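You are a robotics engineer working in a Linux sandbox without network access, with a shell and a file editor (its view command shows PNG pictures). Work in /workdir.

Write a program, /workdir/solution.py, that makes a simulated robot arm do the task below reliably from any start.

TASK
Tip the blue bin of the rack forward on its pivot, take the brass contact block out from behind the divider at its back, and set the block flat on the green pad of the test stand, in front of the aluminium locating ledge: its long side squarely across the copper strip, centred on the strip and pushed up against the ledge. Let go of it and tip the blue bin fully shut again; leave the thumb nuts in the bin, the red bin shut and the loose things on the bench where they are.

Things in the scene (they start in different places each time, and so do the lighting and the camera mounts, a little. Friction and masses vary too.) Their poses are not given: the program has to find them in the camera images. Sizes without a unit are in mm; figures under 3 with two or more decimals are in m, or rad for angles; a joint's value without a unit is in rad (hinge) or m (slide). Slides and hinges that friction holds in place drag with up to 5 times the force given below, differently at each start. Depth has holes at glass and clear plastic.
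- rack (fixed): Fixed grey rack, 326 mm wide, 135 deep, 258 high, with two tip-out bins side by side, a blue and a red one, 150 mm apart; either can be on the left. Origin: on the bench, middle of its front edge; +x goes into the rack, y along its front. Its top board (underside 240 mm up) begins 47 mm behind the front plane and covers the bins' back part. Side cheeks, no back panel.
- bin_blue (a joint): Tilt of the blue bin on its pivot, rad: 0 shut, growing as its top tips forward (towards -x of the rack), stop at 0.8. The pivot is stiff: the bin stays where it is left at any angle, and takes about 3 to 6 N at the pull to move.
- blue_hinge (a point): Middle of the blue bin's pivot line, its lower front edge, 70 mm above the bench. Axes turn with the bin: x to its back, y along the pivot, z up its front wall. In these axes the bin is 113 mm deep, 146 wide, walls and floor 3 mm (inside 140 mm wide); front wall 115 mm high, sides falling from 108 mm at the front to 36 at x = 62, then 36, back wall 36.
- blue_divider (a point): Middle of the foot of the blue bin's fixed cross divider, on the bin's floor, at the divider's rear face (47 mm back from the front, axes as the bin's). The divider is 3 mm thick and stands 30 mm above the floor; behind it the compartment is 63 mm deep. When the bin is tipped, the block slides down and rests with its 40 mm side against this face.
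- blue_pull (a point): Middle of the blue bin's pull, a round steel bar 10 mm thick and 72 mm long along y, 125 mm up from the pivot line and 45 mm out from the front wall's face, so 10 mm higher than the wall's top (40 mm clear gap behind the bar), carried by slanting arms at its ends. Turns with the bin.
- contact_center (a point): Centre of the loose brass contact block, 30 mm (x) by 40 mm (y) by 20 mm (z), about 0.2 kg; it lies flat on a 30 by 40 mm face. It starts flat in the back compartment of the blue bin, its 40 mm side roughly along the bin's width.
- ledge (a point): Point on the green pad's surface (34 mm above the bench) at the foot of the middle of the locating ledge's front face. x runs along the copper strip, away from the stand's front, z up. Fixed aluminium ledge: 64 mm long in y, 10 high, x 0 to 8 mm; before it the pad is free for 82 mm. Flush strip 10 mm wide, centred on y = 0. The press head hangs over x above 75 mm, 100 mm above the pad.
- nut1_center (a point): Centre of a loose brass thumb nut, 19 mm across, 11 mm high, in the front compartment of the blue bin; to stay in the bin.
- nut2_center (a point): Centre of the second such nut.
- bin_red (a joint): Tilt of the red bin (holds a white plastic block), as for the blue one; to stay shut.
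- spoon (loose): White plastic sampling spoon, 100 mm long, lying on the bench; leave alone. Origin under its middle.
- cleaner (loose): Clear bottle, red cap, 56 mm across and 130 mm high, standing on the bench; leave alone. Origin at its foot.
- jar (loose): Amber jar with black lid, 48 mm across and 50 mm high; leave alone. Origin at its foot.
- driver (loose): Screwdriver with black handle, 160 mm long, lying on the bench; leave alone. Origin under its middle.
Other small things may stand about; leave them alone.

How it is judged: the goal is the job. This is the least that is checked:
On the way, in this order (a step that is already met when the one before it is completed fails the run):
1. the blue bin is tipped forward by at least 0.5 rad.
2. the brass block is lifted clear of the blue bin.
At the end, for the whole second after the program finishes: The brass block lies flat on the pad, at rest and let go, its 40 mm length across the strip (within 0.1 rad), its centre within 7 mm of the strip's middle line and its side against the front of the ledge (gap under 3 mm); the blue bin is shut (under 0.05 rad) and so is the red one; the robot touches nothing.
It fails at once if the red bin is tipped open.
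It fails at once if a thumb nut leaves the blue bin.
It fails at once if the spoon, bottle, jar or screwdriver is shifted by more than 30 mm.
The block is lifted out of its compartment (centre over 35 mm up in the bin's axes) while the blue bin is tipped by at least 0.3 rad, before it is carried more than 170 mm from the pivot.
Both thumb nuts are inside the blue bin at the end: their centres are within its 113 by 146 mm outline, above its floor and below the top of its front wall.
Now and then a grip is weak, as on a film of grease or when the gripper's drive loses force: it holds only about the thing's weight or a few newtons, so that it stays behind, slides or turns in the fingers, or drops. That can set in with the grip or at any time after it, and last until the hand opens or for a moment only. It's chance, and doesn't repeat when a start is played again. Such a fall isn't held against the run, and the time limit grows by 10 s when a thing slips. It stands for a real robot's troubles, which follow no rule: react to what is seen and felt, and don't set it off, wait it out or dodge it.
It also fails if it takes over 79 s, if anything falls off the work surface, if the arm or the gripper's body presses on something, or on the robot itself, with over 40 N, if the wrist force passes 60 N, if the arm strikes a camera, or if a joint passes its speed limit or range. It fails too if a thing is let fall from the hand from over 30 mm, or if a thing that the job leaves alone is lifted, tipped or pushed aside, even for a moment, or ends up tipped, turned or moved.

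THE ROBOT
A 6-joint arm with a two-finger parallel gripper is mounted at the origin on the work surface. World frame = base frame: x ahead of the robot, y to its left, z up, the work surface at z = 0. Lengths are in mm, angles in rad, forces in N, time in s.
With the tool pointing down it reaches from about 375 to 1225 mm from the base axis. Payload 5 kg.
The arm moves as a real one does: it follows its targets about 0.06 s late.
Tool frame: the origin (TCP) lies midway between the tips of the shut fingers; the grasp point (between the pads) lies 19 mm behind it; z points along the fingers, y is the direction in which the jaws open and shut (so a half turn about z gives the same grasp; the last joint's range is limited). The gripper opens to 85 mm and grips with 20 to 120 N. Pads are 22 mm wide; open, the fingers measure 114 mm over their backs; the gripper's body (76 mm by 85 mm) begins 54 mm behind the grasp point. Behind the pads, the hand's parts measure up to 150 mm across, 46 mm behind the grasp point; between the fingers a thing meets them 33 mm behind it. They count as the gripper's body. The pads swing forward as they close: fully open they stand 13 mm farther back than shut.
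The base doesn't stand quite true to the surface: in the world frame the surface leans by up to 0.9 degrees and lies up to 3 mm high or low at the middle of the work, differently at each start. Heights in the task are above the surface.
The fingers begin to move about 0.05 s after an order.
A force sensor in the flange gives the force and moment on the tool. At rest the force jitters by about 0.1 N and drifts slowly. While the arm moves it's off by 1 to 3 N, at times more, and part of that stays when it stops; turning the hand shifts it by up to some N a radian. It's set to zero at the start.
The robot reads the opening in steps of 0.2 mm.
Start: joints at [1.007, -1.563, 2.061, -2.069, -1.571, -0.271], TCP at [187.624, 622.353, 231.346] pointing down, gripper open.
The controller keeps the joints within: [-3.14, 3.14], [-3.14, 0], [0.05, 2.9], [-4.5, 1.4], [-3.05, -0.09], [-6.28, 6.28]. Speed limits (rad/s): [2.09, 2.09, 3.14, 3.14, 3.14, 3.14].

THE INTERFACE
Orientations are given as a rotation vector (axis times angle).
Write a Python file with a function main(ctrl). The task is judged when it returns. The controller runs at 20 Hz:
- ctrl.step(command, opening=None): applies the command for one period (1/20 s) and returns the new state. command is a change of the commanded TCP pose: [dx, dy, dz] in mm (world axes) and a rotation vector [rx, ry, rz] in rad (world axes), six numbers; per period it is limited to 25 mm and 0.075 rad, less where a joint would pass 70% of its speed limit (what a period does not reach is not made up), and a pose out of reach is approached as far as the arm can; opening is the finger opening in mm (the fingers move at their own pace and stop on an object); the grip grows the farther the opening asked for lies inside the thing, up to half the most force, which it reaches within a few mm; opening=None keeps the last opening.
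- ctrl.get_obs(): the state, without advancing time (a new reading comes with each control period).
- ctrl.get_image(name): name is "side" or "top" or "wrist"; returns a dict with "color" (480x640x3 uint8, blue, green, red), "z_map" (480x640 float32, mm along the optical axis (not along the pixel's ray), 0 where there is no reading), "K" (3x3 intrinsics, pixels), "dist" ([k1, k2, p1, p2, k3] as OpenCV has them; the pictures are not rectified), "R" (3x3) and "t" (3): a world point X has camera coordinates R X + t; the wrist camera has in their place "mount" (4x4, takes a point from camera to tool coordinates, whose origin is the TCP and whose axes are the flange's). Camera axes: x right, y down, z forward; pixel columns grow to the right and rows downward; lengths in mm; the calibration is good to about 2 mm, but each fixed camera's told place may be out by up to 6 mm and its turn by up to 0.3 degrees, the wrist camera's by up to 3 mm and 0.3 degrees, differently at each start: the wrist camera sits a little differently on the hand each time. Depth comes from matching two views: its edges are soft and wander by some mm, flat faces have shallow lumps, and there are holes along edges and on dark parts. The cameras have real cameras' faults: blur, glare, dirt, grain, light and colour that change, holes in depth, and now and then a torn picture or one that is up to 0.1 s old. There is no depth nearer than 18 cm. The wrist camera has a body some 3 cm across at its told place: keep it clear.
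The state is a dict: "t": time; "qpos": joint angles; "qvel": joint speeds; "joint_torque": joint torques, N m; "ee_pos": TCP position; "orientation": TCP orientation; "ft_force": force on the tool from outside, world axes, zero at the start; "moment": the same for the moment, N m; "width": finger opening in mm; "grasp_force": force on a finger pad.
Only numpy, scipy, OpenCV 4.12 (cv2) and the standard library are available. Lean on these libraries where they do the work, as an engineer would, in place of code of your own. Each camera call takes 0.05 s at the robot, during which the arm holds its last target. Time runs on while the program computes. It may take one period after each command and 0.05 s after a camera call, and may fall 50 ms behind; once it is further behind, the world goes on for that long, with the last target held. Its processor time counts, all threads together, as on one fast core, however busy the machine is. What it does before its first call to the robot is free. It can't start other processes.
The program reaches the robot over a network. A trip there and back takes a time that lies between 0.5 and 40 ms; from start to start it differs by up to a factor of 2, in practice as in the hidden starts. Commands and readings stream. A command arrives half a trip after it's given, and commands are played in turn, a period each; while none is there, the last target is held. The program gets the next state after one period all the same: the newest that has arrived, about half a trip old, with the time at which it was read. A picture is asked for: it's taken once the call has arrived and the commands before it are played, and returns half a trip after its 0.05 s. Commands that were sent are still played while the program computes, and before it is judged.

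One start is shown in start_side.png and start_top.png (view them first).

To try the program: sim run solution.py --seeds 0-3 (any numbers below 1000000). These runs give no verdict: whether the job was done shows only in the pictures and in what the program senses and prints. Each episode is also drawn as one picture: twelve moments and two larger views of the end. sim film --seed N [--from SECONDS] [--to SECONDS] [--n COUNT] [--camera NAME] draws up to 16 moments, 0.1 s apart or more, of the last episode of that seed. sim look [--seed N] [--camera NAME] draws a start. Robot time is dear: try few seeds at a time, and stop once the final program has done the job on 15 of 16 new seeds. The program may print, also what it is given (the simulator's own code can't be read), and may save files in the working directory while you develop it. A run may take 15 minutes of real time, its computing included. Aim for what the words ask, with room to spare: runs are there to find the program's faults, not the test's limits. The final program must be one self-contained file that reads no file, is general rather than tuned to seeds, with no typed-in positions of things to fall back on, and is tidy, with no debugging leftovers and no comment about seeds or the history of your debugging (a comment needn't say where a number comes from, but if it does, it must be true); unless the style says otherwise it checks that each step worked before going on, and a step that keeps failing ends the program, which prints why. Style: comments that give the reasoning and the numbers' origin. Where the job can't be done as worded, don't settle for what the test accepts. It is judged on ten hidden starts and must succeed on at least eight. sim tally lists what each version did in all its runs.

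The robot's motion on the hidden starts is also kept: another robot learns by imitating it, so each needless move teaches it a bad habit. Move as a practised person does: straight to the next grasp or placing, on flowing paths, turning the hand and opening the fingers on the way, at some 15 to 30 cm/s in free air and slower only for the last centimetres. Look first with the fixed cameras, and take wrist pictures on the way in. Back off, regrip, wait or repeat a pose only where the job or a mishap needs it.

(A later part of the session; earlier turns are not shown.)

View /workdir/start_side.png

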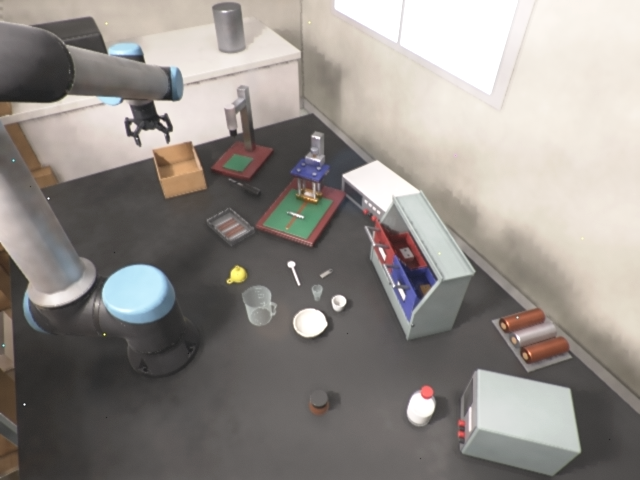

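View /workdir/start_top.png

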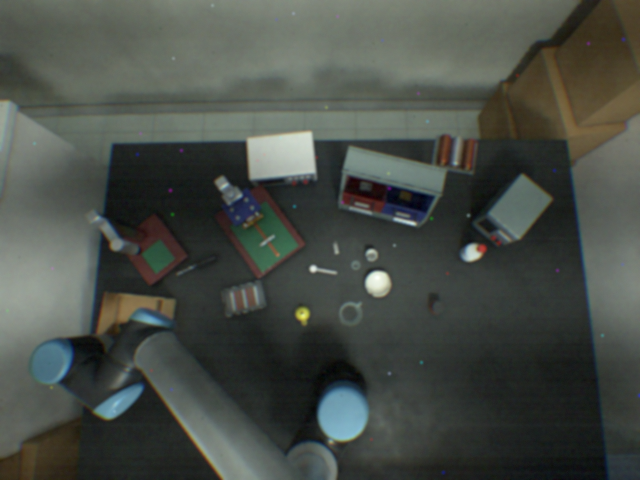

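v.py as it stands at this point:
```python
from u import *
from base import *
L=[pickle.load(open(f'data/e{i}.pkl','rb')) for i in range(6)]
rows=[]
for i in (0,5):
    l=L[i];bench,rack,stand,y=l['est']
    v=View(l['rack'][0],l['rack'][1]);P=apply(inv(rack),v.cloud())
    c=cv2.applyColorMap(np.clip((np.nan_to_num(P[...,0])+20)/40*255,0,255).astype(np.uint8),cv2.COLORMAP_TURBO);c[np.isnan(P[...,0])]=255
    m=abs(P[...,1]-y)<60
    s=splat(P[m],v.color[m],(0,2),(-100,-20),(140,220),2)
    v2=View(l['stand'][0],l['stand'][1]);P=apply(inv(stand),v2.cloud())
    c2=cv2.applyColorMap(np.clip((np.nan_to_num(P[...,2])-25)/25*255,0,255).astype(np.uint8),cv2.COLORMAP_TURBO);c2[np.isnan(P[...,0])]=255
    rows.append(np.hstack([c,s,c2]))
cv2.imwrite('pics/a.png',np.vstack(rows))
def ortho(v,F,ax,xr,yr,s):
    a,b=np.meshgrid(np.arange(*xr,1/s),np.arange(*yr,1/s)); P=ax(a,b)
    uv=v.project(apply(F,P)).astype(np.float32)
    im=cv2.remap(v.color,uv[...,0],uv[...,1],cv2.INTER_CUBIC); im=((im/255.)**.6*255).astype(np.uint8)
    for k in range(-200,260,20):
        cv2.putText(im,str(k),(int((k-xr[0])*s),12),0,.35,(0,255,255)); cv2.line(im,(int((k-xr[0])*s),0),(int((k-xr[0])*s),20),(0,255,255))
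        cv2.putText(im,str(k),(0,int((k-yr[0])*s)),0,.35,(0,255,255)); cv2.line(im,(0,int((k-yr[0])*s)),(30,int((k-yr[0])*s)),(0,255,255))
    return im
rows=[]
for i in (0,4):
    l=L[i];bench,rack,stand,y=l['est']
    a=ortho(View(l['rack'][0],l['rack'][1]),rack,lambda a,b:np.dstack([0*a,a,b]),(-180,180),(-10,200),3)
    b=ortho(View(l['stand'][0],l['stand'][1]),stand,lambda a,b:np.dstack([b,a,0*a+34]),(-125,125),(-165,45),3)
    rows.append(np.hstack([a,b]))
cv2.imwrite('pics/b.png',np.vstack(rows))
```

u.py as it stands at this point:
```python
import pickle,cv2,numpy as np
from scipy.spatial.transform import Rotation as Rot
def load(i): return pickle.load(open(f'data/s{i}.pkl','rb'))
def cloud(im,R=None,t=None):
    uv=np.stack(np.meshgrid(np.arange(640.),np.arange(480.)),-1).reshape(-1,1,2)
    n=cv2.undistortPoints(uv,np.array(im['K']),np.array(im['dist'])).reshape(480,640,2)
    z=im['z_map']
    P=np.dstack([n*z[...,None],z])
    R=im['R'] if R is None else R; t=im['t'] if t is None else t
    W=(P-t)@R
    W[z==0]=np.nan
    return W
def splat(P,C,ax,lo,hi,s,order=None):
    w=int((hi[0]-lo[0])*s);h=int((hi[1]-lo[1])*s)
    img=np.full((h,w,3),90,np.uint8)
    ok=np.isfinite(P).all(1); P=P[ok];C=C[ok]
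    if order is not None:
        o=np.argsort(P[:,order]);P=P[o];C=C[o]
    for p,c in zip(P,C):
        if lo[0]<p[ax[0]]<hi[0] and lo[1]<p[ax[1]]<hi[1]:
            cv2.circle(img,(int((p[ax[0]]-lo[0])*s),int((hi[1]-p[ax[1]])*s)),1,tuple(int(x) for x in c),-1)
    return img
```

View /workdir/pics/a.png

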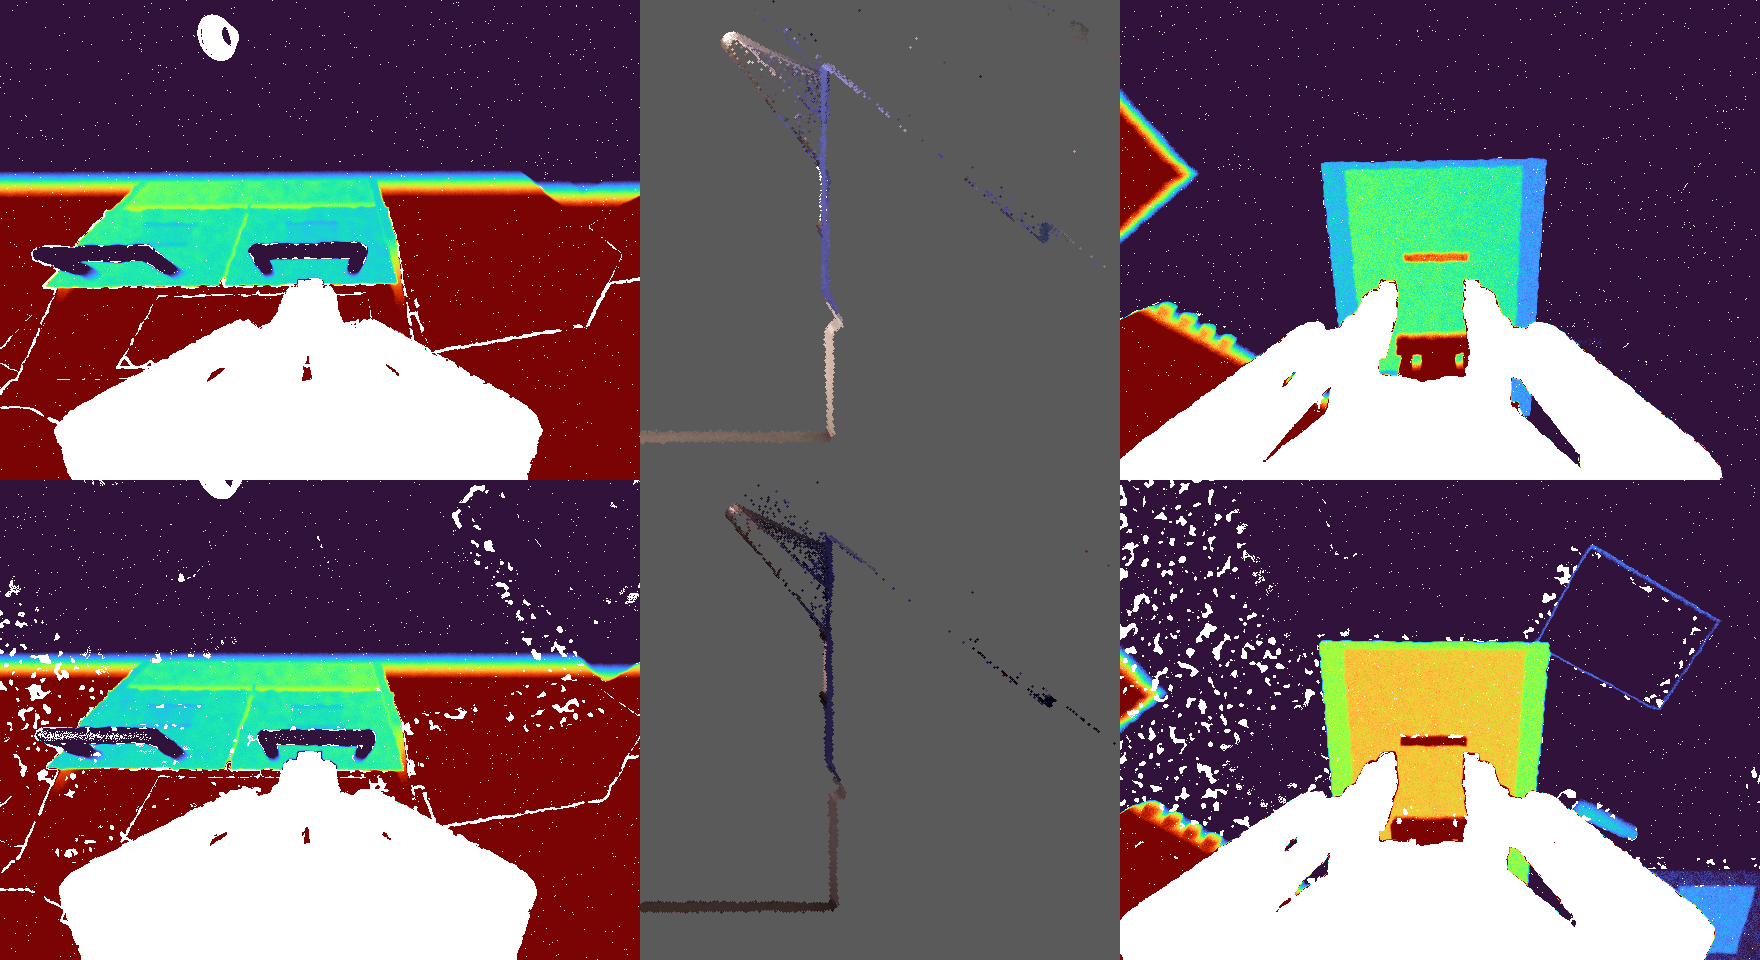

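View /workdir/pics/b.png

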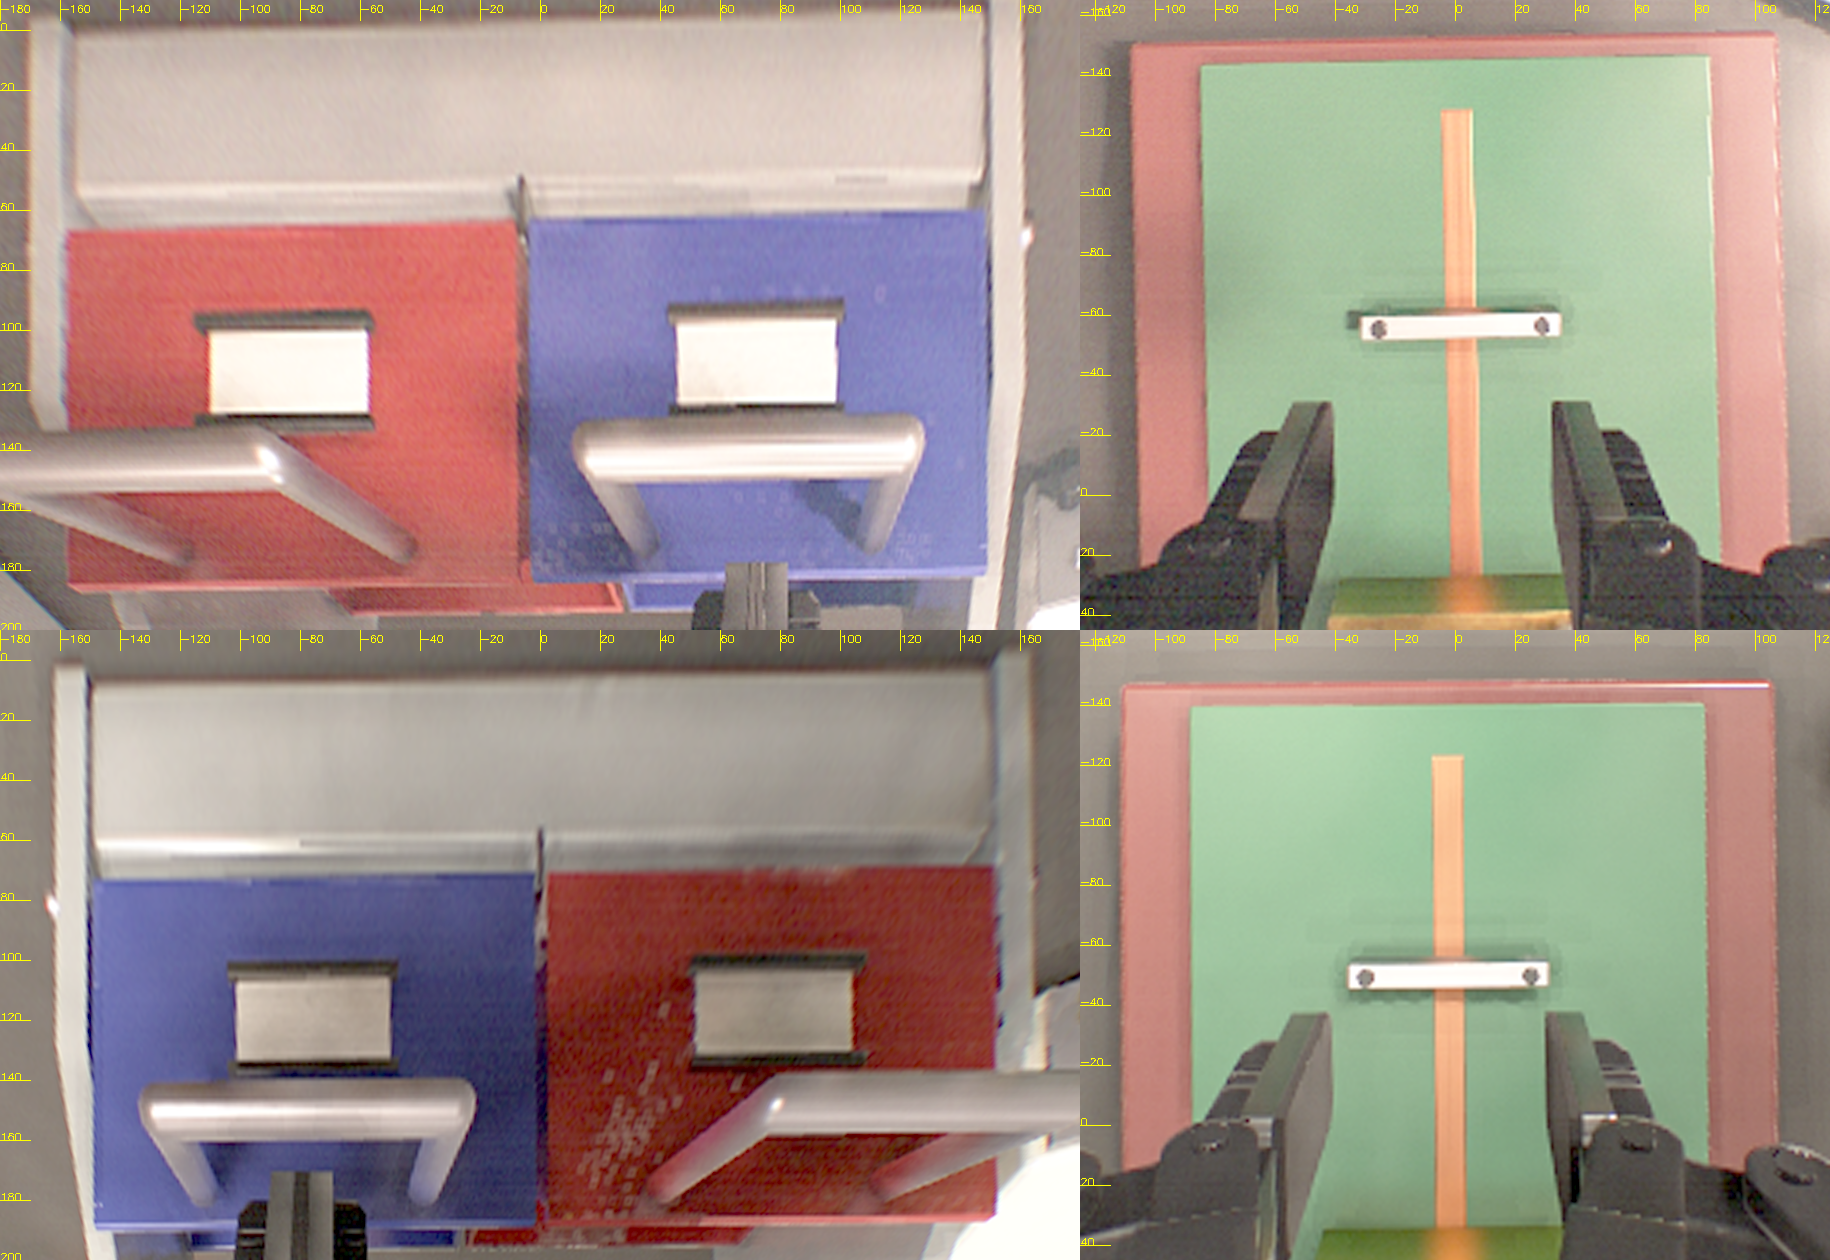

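```bash
cd /workdir; cat > per.py <<'E'

def loop(*corners):
    return [(a, b) for a, b in zip(corners, corners[1:] + corners[:1])]

def fit_edges(view, F, edges, axes, span, rounds=3):
    """axes: indices into (x,y,z,rx,ry,rz) of F; span: search half range for each."""
    edges = np.asarray(edges, float)
    pixels = np.linalg.norm(np.diff(view.project(apply(F, edges)), axis=1), axis=2)[:, 0]
    counts = np.clip(pixels / 2.5, 3, 24).astype(int)
    points = np.vstack([np.linspace(a, b, n + 2)[1:-1] for (a, b), n in zip(edges, counts)])
    along = np.repeat(edges[:, 1] - edges[:, 0], counts, axis=0) * 1e-2
    span = np.asarray(span, float)
    grid = np.stack(np.meshgrid(*[np.linspace(-1, 1, 15)] * len(axes)), -1).reshape(-1, len(axes))
    def moved(F, amounts):
        d = np.zeros(6); d[list(axes)] = amounts
        T = np.eye(4); T[:3, :3] = Rotation.from_rotvec(d[3:]).as_matrix(); T[:3, 3] = d[:3]
        return F @ T
    for _ in range(rounds):
        uv = view.project(apply(F, points))
        d = view.project(apply(F, points + along)) - uv
        normal = d[:, ::-1] * [1, -1] / np.linalg.norm(d, axis=1, keepdims=True)
        J = np.array([((view.project(apply(moved(F, 0.01 * s), points)) - uv) * normal).sum(1) * 100 for s in np.diag(span)])
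        reach = int(np.abs(J).sum(0).max()) + 8
        offsets = np.arange(-reach, reach + 0.1, 0.25)
        at = (uv[:, None] + offsets[:, None] * normal[:, None]).astype(np.float32)
        profile = cv2.remap(view.smooth, at[..., 0], at[..., 1], cv2.INTER_LINEAR, borderMode=cv2.BORDER_REPLICATE)
        slope = np.gradient(cv2.blur(profile, (3, 1)), 0.25, axis=1)
        slope = np.vstack([cv2.blur(s, (1, 5)) for s in np.split(slope, np.cumsum(counts)[:-1])])
        slope = np.linalg.norm(slope, axis=2)
        strength = slope / (slope + 0.1)
        index = np.rint((grid @ J + reach) * 4).astype(int)
        score = strength[np.arange(len(points)), index].mean(1)
        F = moved(F, grid[score.argmax()] * span)
        span = span / 3.5
    return F, score.max() - np.median(strength)

def fit_plane(P, axis, tolerances):
    """Plane through the points near coordinate `axis` = 0; the frame it moves to."""
    others = [(axis + 1) % 3, (axis + 2) % 3]
    A = np.c_[P[:, others], np.ones(len(P))]
    if len(P) < 100: raise Failure('plane')
    c = np.array([0, 0, np.median(P[:, axis])])
    for tol in tolerances:
        keep = np.abs(A @ c - P[:, axis]) < tol
        c = np.linalg.lstsq(A[keep], P[keep, axis], rcond=None)[0]
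    turn = np.zeros(3); turn[others] = c[1], -c[0]
    T = np.eye(4); T[:3, :3] = Rotation.from_rotvec(turn).as_matrix(); T[axis, 3] = c[2]
    return T

def inside(P, x, y, z):
    low, high = np.transpose([x, y, z])
    return ((P > low) & (P < high)).all(-1)

View.smooth = property(lambda s: s.__dict__.get('_s') if '_s' in s.__dict__ else s.__dict__.setdefault('_s', cv2.GaussianBlur(np.log(s.color.astype(np.float32) + 20), (0, 0), 0.8)))

def pad_edges(half=42.66, tip=-13, t=7.5, w=11):
    e = []
    for s in (-1, 1):
        i, o = s * half, s * (half + t)
        e += [((w, i, tip-3), (w, i, tip - 35)), ((w, o, tip-3), (w, o, tip - 35)), ((w, i, tip), (w, o, tip)),
              ((w-3, i, tip), (-w+3, i, tip)), ((-w, i, tip-3), (-w, i, tip - 25))]
    return e

FRONT = [((0,-73,0),(0,73,0)),((0,-73,5),(0,-73,110)),((0,73,5),(0,73,110)),((3,-73,115),(3,-20,115)),((3,73,115),(3,20,115))]
def locate_bin(view, hinge):
    W = view.cloud(2)
    P = apply(inv(hinge), W)
    hinge = hinge @ frame([0,0,-70]) @ fit_plane(P[inside(P, (-250, -20), (-300, 300), (-90, -50))][::3] + [0, 0, 70], 2, (6, 3, 1.5)) @ frame([0,0,70])
    P = apply(inv(hinge), W)
    wall = fit_plane(P[inside(P, (-18, 18), (-65, 65), (10, 100))], 0, (5, 2, 1))
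    print('wall',Rotation.from_matrix(wall[:3,:3]).as_rotvec().round(3),wall[0,3].round(1))
    hinge = hinge @ wall
    return hinge
LEDGE = loop((0,-32,10),(8,-32,10),(8,32,10),(0,32,10)) + [((-64,y,0),(-4,y,0)) for y in (-5,5)] + [((-82,-80,0),(-82,80,0))] + [((-80,y,0),(0,y,0)) for y in (-85,85)]
def locate_ledge(view, ledge):
    P = apply(inv(ledge), view.cloud(2))
    ledge = ledge @ fit_plane(P[inside(P, (-70, 30), (-70, 70), (-15, 15))], 2, (4, 2, 1))
    return fit_edges(view, ledge, LEDGE, (0, 1, 5), (14, 14, 0.06))
E
cat > dbg.py <<'E'
import pickle
def show(v,F,edges,s=4,size=(150,110),centre=None):
    uv=v.project(apply(F,np.array(edges,float))); c=uv.reshape(-1,2); c=(c.min(0)+c.max(0))/2 if centre is None else np.array(centre)
    o=(c-np.array(size)/2).astype(int)
    im=cv2.warpAffine(v.color,np.array([[s,0,-o[0]*s],[0,s,-o[1]*s]],float),(size[0]*s,size[1]*s),flags=cv2.INTER_CUBIC)
    im=(np.clip(im/np.percentile(im,98),0,1)**.6*255).astype(np.uint8)
    for a,b in uv:
        for p in np.linspace(a,b,int(np.linalg.norm(a-b)/2)+2): cv2.circle(im,tuple(np.rint((p-o)*s).astype(int).tolist()),1,(255,0,255),-1)
    return im
def sheet(ims,n,name='pics/a.png'):
    while len(ims)%n: ims=ims+[ims[0]*0]
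    cv2.imwrite(name,np.vstack([np.hstack(ims[i:i+n]) for i in range(0,len(ims),n)]))
def six(T): return np.r_[T[:3,3].round(1),Rotation.from_matrix(T[:3,:3]).as_rotvec().round(3)].tolist()
E
cat > t.py <<'E'
import time
A=[];B=[];C=[]
for i in range(8):
    d=pickle.load(open(f'data/s{i}.pkl','rb'))
    for k in range(2):
        v=View(d['wrist'][k],np.eye(4)); t=time.time()
        F,s=fit_edges(v,np.eye(4),pad_edges(),(0,1,2),(5,5,5)); print(i,six(F)[:3],round(s,2),round(time.time()-t,3))
    A.append(show(v,F,pad_edges(),4,(240,80)))
sheet(A,2)
for i in range(6):
    l=pickle.load(open(f'data/e{i}.pkl','rb'));bench,rack,stand,y=l['est']
    v=View(l['rack'][0],l['rack'][1]); h0=rack@frame([0,y,70]); h=locate_bin(v,h0); h2,s=fit_edges(v,h,FRONT,(1,2),(14,6)); print(six(inv(h0)@h),six(inv(h)@h2),s)
    B.append(show(v,h2,FRONT,3,(200,130)))
    v=View(l['stand'][0],l['stand'][1]); l0=stand@frame([-61,0,34]); le,s=locate_ledge(v,l0); print('   ',six(inv(l0)@le),s, 'dz',(inv(h2)@le)[2,3].round(1), six(inv(h2)@le)[3:5])
    C.append(show(v,le,LEDGE,3,(200,130)))
sheet(B+C,3,'pics/b.png')
E
cat base.py per.py dbg.py t.py > tt.py; python3 tt.py
```

View /workdir/pics/a.png

View /workdir/pics/b.png

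```text
0 [-2.2, 0.3, -3.0] 0.41 0.096
0 [-2.3, 0.3, -2.6] 0.41 0.047
1 [-1.8, -2.9, -2.0] 0.4 0.049
1 [-1.9, -2.8, -1.7] 0.41 0.037
2 [-1.1, -1.4, -3.9] 0.33 0.03
2 [-2.9, -0.4, 0.0] 0.32 0.029
3 [-0.6, -0.6, -3.4] 0.45 0.054
3 [-0.6, -0.5, -3.4] 0.45 0.05
4 [0.0, -1.0, 1.2] 0.45 0.026
4 [0.0, -1.0, 1.2] 0.45 0.033
5 [1.5, -0.1, 0.2] 0.46 0.062
5 [1.5, -0.1, 0.2] 0.48 0.032
6 [-0.9, 0.1, -3.0] 0.37 0.052
6 [-0.9, 0.1, -3.0] 0.37 0.055
7 [-0.7, -1.5, -2.1] 0.45 0.064
7 [-0.7, -1.5, -2.1] 0.45 0.052
wall [0.    0.001 0.01 ] -7.3
[-7.5, 0.6, 1.7, -0.008, -0.002, 0.01] [0.0, -3.8, 0.8, -0.0, 0.0, 0.0] 0.510305
    [-2.2, 1.8, 0.8, -0.008, -0.002, 0.019] 0.47260875 dz -35.1 [0.001, -0.007]
wall [ 0.    -0.002  0.003] 4.1
[3.8, 0.7, 3.8, -0.01, -0.005, 0.003] [0.0, -16.5, 1.2, -0.0, 0.0, 0.0] 0.35820898
    [0.0, -13.0, 1.5, -0.01, 0.0, 0.006] 0.5124683 dz -35.2 [0.002, -0.004]
wall [ 0.    -0.002 -0.   ] -6.0
[-5.8, 0.1, -10.0, -0.001, 0.0, -0.0] [0.0, -4.4, 0.1, -0.0, -0.0, -0.0] 0.39498284
    [-2.6, 2.7, -11.2, 0.001, 0.003, -0.006] 0.46202844 dz -36.6 [0.001, 0.003]
wall [0.    0.    0.011] -4.4
[-4.5, 0.1, -4.2, -0.002, -0.001, 0.011] [-0.0, 3.1, 0.5, 0.0, -0.0, 0.0] 0.3823034
    [4.0, 1.6, -2.1, -0.003, -0.005, -0.001] 0.4880104 dz -33.2 [0.002, -0.005]
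wall [ 0.    -0.001  0.007] -1.7
[-2.0, 0.3, 4.1, -0.005, -0.005, 0.007] [0.0, -0.9, 0.8, 0.0, 0.0, -0.0] 0.42020306
    [2.6, -2.0, 4.1, -0.006, -0.002, 0.002] 0.5027784 dz -33.7 [0.003, -0.003]
wall [ 0.     0.001 -0.01 ] -5.7
[-5.9, 0.1, 6.7, -0.002, -0.001, -0.01] [0.0, 2.6, 0.0, -0.0, -0.0, -0.0] 0.40072885
    [-0.8, 0.6, 7.2, -0.004, -0.001, -0.003] 0.42851523 dz -34.9 [-0.0, -0.003]
```

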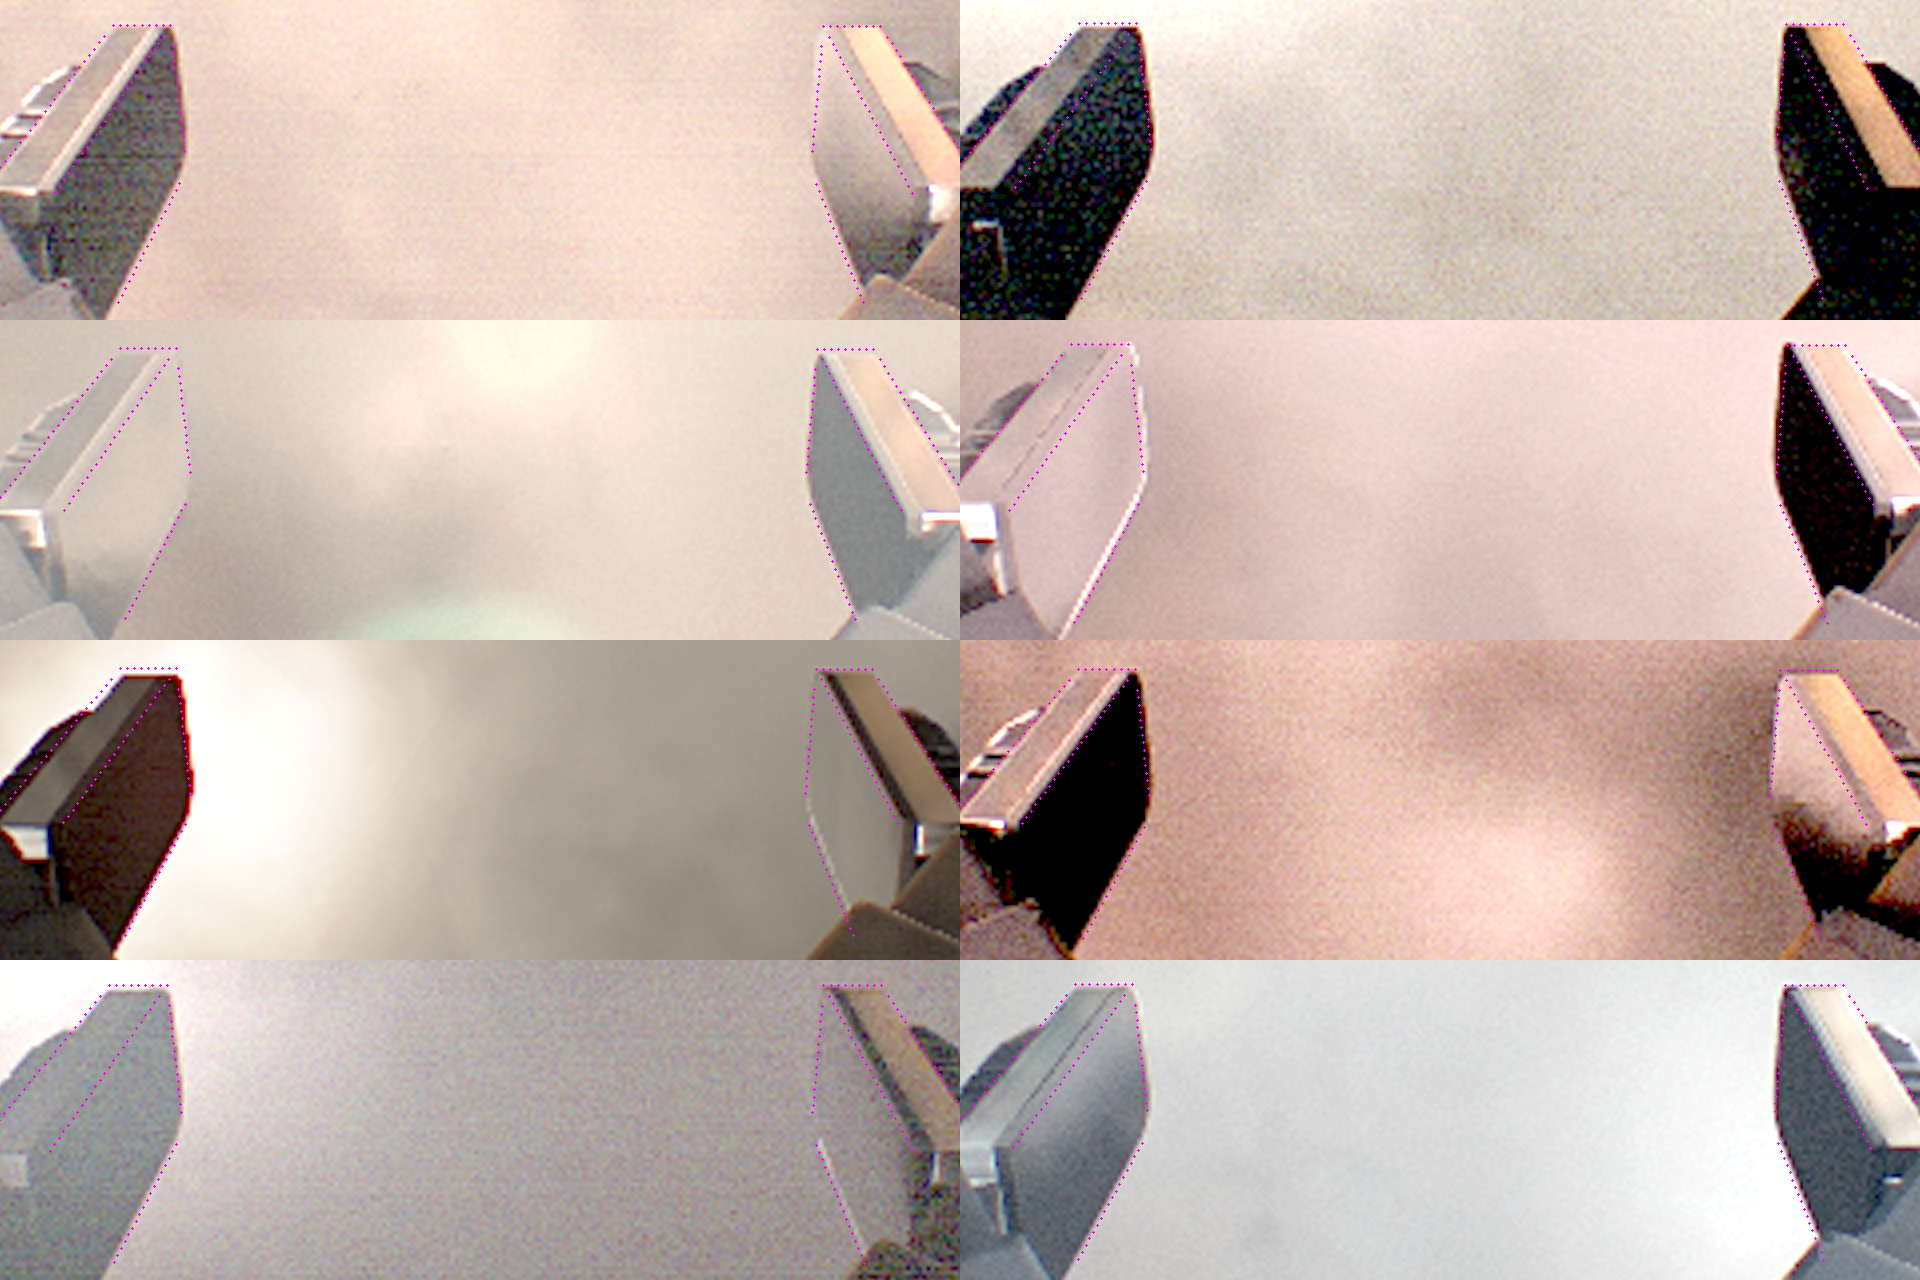

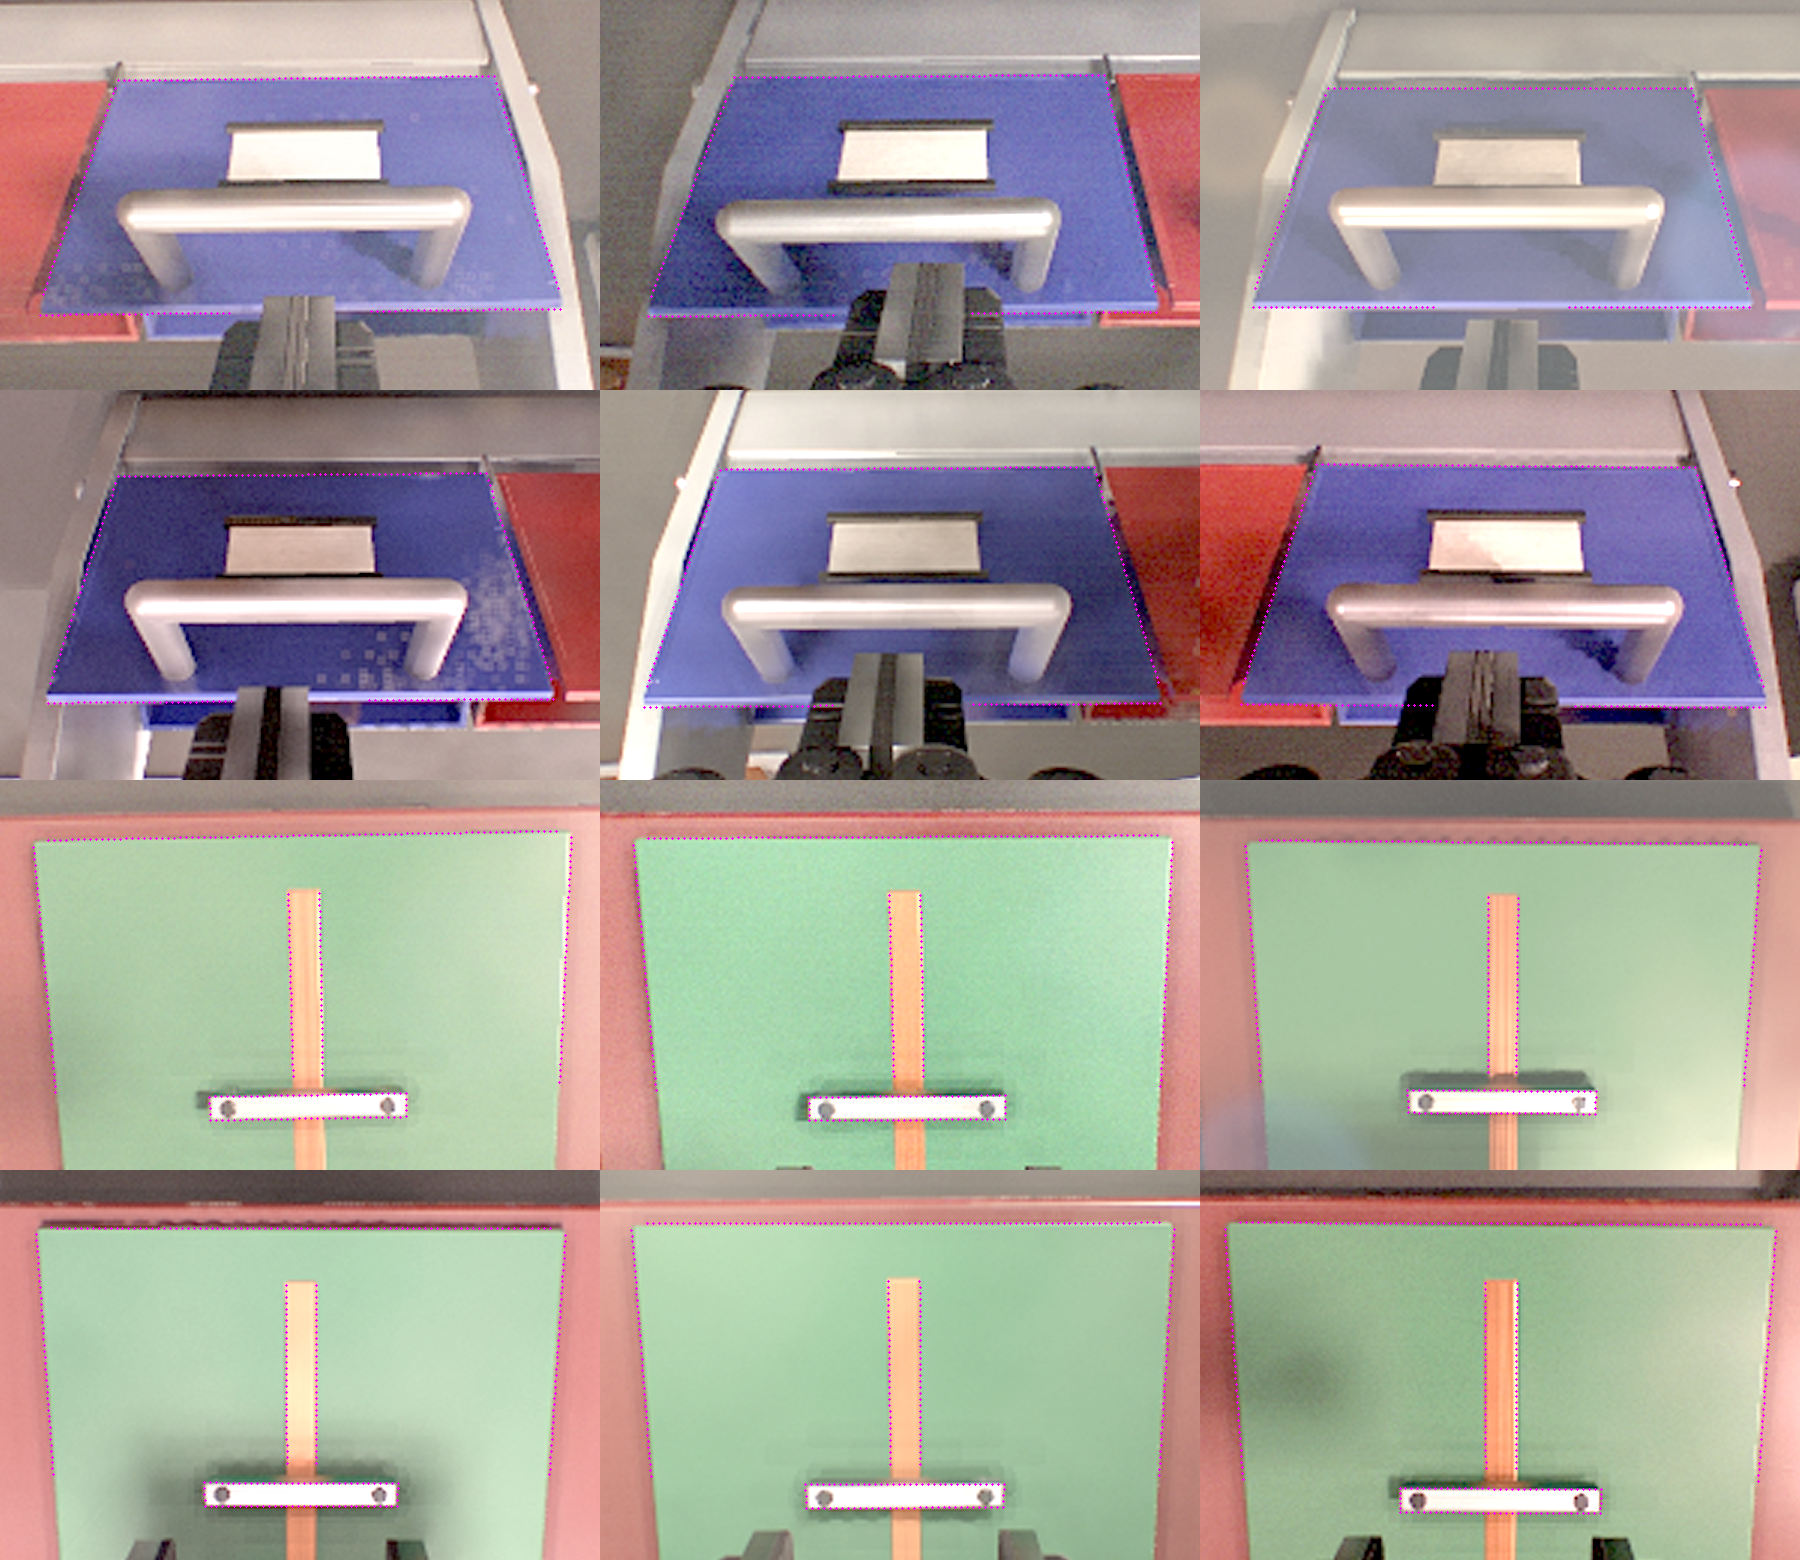

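```bash
cd /workdir; python3 - <<'E'
s=open('per.py').read()
s=s.replace("""    grid = np.stack(np.meshgrid(*[np.linspace(-1, 1, 15)] * len(axes)), -1).reshape(-1, len(axes))
""","")
s=s.replace("""        reach = int""","""        halves = np.maximum(np.abs(J).max(1) / 1.5, 4).astype(int)
        grid = np.stack(np.meshgrid(*[np.linspace(-1, 1, 2 * n + 1) for n in halves]), -1).reshape(-1, len(axes))
        reach = int""").replace("span = span / 3.5","span = span / halves").replace("rounds=3","rounds=2").replace("+ 20), (0","+ 40), (0").replace("slope + 0.1","slope + 0.07")
s=s.replace("((w, i, tip-3), (w, i, tip - 35)), ","").replace("t=7.5","t=7.0").replace("(14, 14, 0.06)","(20, 20, 0.05)")
open('per.py','w').write(s)
E
cat > ex2.py <<'E'
import pickle
def main(ctrl):
    arm=Arm(ctrl); log={'tr':[]}; tag=['']
    st=arm.step
    def step(T,o=None):
        st(T,o); log['tr'].append((tag[0],arm.obs,T))
    arm.step=step
    def snap(n,cam='wrist'):
        im=ctrl.get_image(cam); o=ctrl.get_obs(); log[n]=(im,pose_of(o),o)
        print(n,round(o['t'],2),o['qpos'].round(2),o['ft_force'].round(1),o['width'],o['grasp_force'])
        return View(im,pose_of(o),log.get('mount')) if cam=='wrist' else View(im)
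    def guarded(name,legs,limit,opening=None):
        tag[0]=name; f0=arm.obs['ft_force']
        for T in plan(arm.target,legs):
            arm.step(T,opening)
            if np.linalg.norm(arm.obs['ft_force']-f0)>limit:
                print('stop',name); arm.hold(3); return False
        arm.hold(3); return True
    try:
        bench,rack,stand,y=survey(snap('top','top')); snap('start')
        F,s=fit_edges(View(log['start'][0],np.eye(4)),np.eye(4),pad_edges(),(0,1),(5,5)); log['mount']=inv(F)@log['start'][0]['mount']; print(F[:3,3])
        h=rack@frame([-3,y,70])
        arm.move((rack@hand([-150,180,280],0,.3),280,120),(h@hand([-48,0,165],0,.4),250),opening=0); arm.hold(3)
        v=snap('rack'); h=locate_bin(v,h); h,s=fit_edges(v,h,FRONT,(1,2),(25,6)); log['h']=h
        def at(th,x,z): return h@hand(apply(frame(tilt=th),[-45,0,125]),0,.4)@frame([x,0,z])
        guarded('in',[(at(0,-22,-8),120,8),(at(0,-21,15),100)],15)
        guarded('touch',[(at(0.03,-16,15),10)],40)
        guarded('pull',[(at(t,-16,15),130,20) for t in np.linspace(.1,.74,8)],45)
        snap('pulled')
        b=h@frame(tilt=.74); log['b']=b
        guarded('out',[(at(.74,-21,-18),120,15),(b@hand([0,0,150],0,-.2),200,30),(b@hand([62,0,125],0,-.08),200)],20)
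        arm.hold(6,56)
        v=snap('block'); snap('side1','side')
        P=apply(inv(b),v.cloud()); Q=P[inside(P,(50,100),(-65,65),(19,28))]
        fl=P[inside(P,(52,100),(-60,60),(-4,10))]; print('floor',np.median(fl[:,2]))
        print(len(Q),np.percentile(Q,[2,50,98],axis=0).round(1)); yb=np.percentile(Q[:,1],[5,95]).mean()
        g=b@frame([62,yb,3])
        if not guarded('down',[(g@hand([0,0,60],0,-.08),180,20),(g@hand([0,0,35],0,-.08),100,5),(g@hand([0,0,2.5],0,-.08),50)],10): return
        snap('pregrip');tag[0]='grip'; arm.hold(12,25); snap('grip')
        le=stand@frame([-61,0,34])
        guarded('lift',[(g@hand([0,0,40],0,-.08),100,10),(g@hand([0,0,200],0,-.08),250,70),(le@hand([-70,-60,160],0,-.08),280,60),(le@hand([-20,0,110],0,-.08),200)],30)
        v=snap('stand'); le,s=locate_ledge(v,le); log['le']=le; print(s)
        guarded('place',[(le@hand([-20,0,8],0,-.08),150)],10)
        guarded('touchz',[(le@hand([-20,0,-1],0,-.08),6)],6)
        arm.move((arm.target@frame([0,0,-1]),20)); arm.hold(2)
        guarded('push',[(le@frame([9,0,0])@inv(le)@arm.target,6)],8)
        snap('placed');tag[0]='open'; arm.hold(8,56)
        guarded('up',[(le@hand([-20,0,110],0,-.08),200)],20); snap('check')
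        guarded('back',[(h@hand([-150,150,180],0,.3),280,80),(at(.74,24,-30),250,15),(at(.74,23,15),100)],30,0)
        snap('preclose')
        guarded('close',[(at(t,16,15),130,20) for t in np.linspace(.7,.04,8)],45)
        guarded('shut',[(at(-.03,16,15),6)],15+np.linalg.norm(log['tr'][-1][1]['ft_force']-log['preclose'][2]['ft_force'])*0)
        guarded('away',[(at(0,30,-30),120)],45); snap('end')
    finally:
        pickle.dump(log,open(f'data/f_{int(abs(log["top"][0]["t"][0])*1e4)}.pkl','wb'))
E
cat base.py per.py ex2.py > dev.py; sim run dev.py --seeds 0-2; i=0; for k in 266474 487729 142420; do mv data/f_$k.pkl data/f$i.pkl; i=$((i+1)); done
```

```text
seed 0: ran (27.5 s, 0.17 s of it while the program computed)
  peaks (forces smoothed over 0.04 s; joint_speed as a share of its limit): {'wrist_N': 54.51, 'joint_speed': 0.38}
  printed:
    top 0.06 [ 1.01 -1.56  2.06 -2.07 -1.57 -0.27] [ 0.1  0.  -0. ] 85.32000000000001 0.0
    blue [np.float64(-0.22115384615384615), np.float64(0.20063083372884039)]
    start 0.18 [ 1.01 -1.56  2.06 -2.07 -1.57 -0.27] [ 0.1  0.1 -0. ] 85.32000000000001 0.0
    [-2.          0.20833333  0.        ]
    rack 3.9 [-0.35 -1.81  2.4  -2.56 -1.53 -3.22] [-9.6 -7.5 -3.7] 0.0 0.0
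    wall [0.    0.003 0.009] -6.1
    pulled 7.11 [-0.37 -1.73  2.6  -2.84 -1.52 -3.25] [-7.  -7.7  2.9] -0.0 2.437833957374096
    block 8.72 [-0.37 -1.75  2.58 -3.05 -1.5  -3.24] [-8.6 -7.9 -5.1] 44.46 0.0
    side1 8.78 [-0.37 -1.75  2.58 -3.05 -1.5  -3.24] [-8.4 -8.  -5.2] 51.84 0.0
    floor 1.891008588348484
    1032 [[ 50.4 -22.8  20. ]
     [ 63.   -4.5  22.1]
     [ 75.9  14.6  23.6]]
    pregrip 10.43 [-0.36 -1.4   2.5  -3.33 -1.5  -3.23] [-8.2 -8.1 -5.1] 55.980000000000004 0.0
    grip 11.09 [-0.36 -1.4   2.5  -3.33 -1.5  -3.23] [-11.8  -7.2  -0.8] 38.52 62.26631999015808
    stand 14.1 [ 0.19 -1.52  2.17 -2.16 -1.6  -3.64] [ -8.4 -14.8  -1.2] 38.52 61.285918951034546
    0.4182136
    stop touchz
    placed 18.62 [ 0.2  -1.37  2.26 -2.39 -1.61 -3.65] [ -8.  -15.4  -1.4] 38.52 61.285250186920166
    check 20.07 [ 0.19 -1.54  2.19 -2.16 -1.61 -3.66] [ -7.6 -14.6   0.4] 55.980000000000004 0.0
    preclose 22.64 [-0.38 -1.77  2.67 -2.87 -1.52 -3.26] [-9.7 -7.6 -3.3] 0.0 0.0
    stop close
    stop shut
    end 26.2 [-0.36 -1.87  2.49 -2.58 -1.52 -3.25] [-9.8 -7.7 -3.7] 0.0 0.0
seed 1: ran (29.58 s, 0.13 s of it while the program computed)
  peaks (forces smoothed over 0.04 s; joint_speed as a share of its limit): {'wrist_N': 59.87, 'joint_speed': 0.39}
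  printed:
    top 0.05 [ 1.01 -1.56  2.06 -2.07 -1.57 -0.27] [-0.   0.   0.2] 85.32000000000001 0.0
    blue [np.float64(0.2463768115942029), np.float64(-0.1895424836601307)]
    start 0.19 [ 1.01 -1.56  2.06 -2.07 -1.57 -0.27] [ 0.  -0.  -0.1] 85.32000000000001 0.0
    [-1.5        -2.70833333  0.        ]
    rack 4.39 [-0.66 -1.82  2.41 -2.49 -1.37 -3.65] [-1.7  9.6  1. ] 0.0 0.0
    wall [ 0.    -0.002  0.003] 5.7
    pulled 7.65 [-0.75 -1.73  2.59 -2.75 -1.35 -3.74] [0.7 8.8 6.5] -0.0 2.0478253439068794
    block 9.25 [-0.75 -1.76  2.57 -2.93 -1.2  -3.68] [-3.1  9.9  1.3] 43.2 0.0
    side1 9.31 [-0.75 -1.76  2.57 -2.93 -1.2  -3.68] [-3.2  9.9  1.3] 51.84 0.0
    floor 1.4939997397938214
    995 [[ 50.9 -22.8  19.8]
     [ 62.8  -3.7  21.8]
     [ 75.6  14.8  23.4]]
    pregrip 10.96 [-0.66 -1.4   2.49 -3.24 -1.26 -3.59] [-2.6 10.   1.6] 55.980000000000004 0.0
    grip 11.62 [-0.66 -1.4   2.49 -3.24 -1.26 -3.59] [-6.1 10.4  5.3] 38.52 63.180856704711914
    stand 14.92 [ 0.16 -1.48  2.15 -2.16 -1.61 -3.73] [-3.9 11.  -2.4] 38.52 62.14871406555176
    0.4741069
    stop touchz
    stop push
    placed 18.52 [ 0.15 -1.33  2.21 -2.38 -1.62 -3.74] [-13.    1.5   3.3] 38.52 62.67758131027222
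    check 19.98 [ 0.15 -1.48  2.14 -2.16 -1.62 -3.74] [-3.9 10.7 -0.6] 55.980000000000004 0.0
    preclose 22.88 [-0.81 -1.78  2.66 -2.76 -1.33 -3.8 ] [-1.1  9.7  1.3] 0.0 0.0
    stop close
    stop shut
    end 28.28 [-0.73 -1.87  2.48 -2.51 -1.36 -3.72] [-1.   9.4  0.7] 0.0 0.0
seed 2: ran (35.25 s, 0.14 s of it while the program computed)
  peaks (forces smoothed over 0.04 s; joint_speed as a share of its limit): {'wrist_N': 52.26, 'joint_speed': 0.41}
  printed:
    top 0.06 [ 1.01 -1.56  2.06 -2.07 -1.57 -0.27] [-0.  -0.3 -0. ] 85.32000000000001 0.0
    blue [np.float64(0.22845675487023287), np.float64(-0.264)]
    start 0.19 [ 1.01 -1.56  2.06 -2.07 -1.57 -0.27] [ 0.3 -0.  -0.1] 85.32000000000001 0.0
    [-2.5        -0.41666667  0.        ]
    rack 4.55 [-0.8  -1.83  2.39 -2.49 -1.37 -3.6 ] [-0.7  3.3  0.5] 0.0 0.0
    wall [ 0.     0.002 -0.001] -5.6
    pulled 7.86 [-0.87 -1.73  2.6  -2.78 -1.35 -3.67] [-0.1  1.2  3.3] -0.0 1.2785356678068638
    block 9.47 [-0.88 -1.76  2.58 -2.96 -1.23 -3.61] [-1.9  2.9  0. ] 43.2 0.0
    side1 9.53 [-0.88 -1.76  2.58 -2.96 -1.23 -3.61] [-2.   2.8  0.1] 51.84 0.0
    floor 2.426770309868658
    1056 [[ 50.7 -20.8  20.2]
     [ 63.1  -2.   22.3]
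     [ 76.8  17.3  24.1]]
    pregrip 11.19 [-0.78 -1.39  2.5  -3.28 -1.28 -3.53] [-1.5  2.7  0.4] 55.980000000000004 0.0
    grip 11.85 [-0.78 -1.4   2.5  -3.28 -1.28 -3.53] [-3.7  3.6  3.4] 38.7 63.40339422225952
    stand 15.27 [ 0.1  -1.6   2.24 -2.16 -1.61 -3.82] [-3.4  2.5 -1.5] 38.7 62.69976496696472
    0.49621558
    stop touchz
    stop push
    placed 19.18 [ 0.1  -1.42  2.34 -2.43 -1.61 -3.81] [-13.9  -7.2   7.1] 38.7 63.749767541885376
    check 20.63 [ 0.1  -1.6   2.26 -2.18 -1.61 -3.82] [-3.   2.9 -0.1] 55.980000000000004 0.0
    preclose 23.64 [-0.92 -1.78  2.68 -2.79 -1.34 -3.72] [-1.4  2.6  0.3] 0.0 0.0
    stop close
    stop shut
    end 33.95 [-0.85 -1.87  2.49 -2.53 -1.36 -3.65] [-1.1  2.5 -0.2] 0.0 0.0
seed 0 drawn, picture: /workdir/pics/film_17_0.png
seed 1 drawn, picture: /workdir/pics/film_17_1.png
seed 2 drawn, picture: /workdir/pics/film_17_2.png
3 run
```

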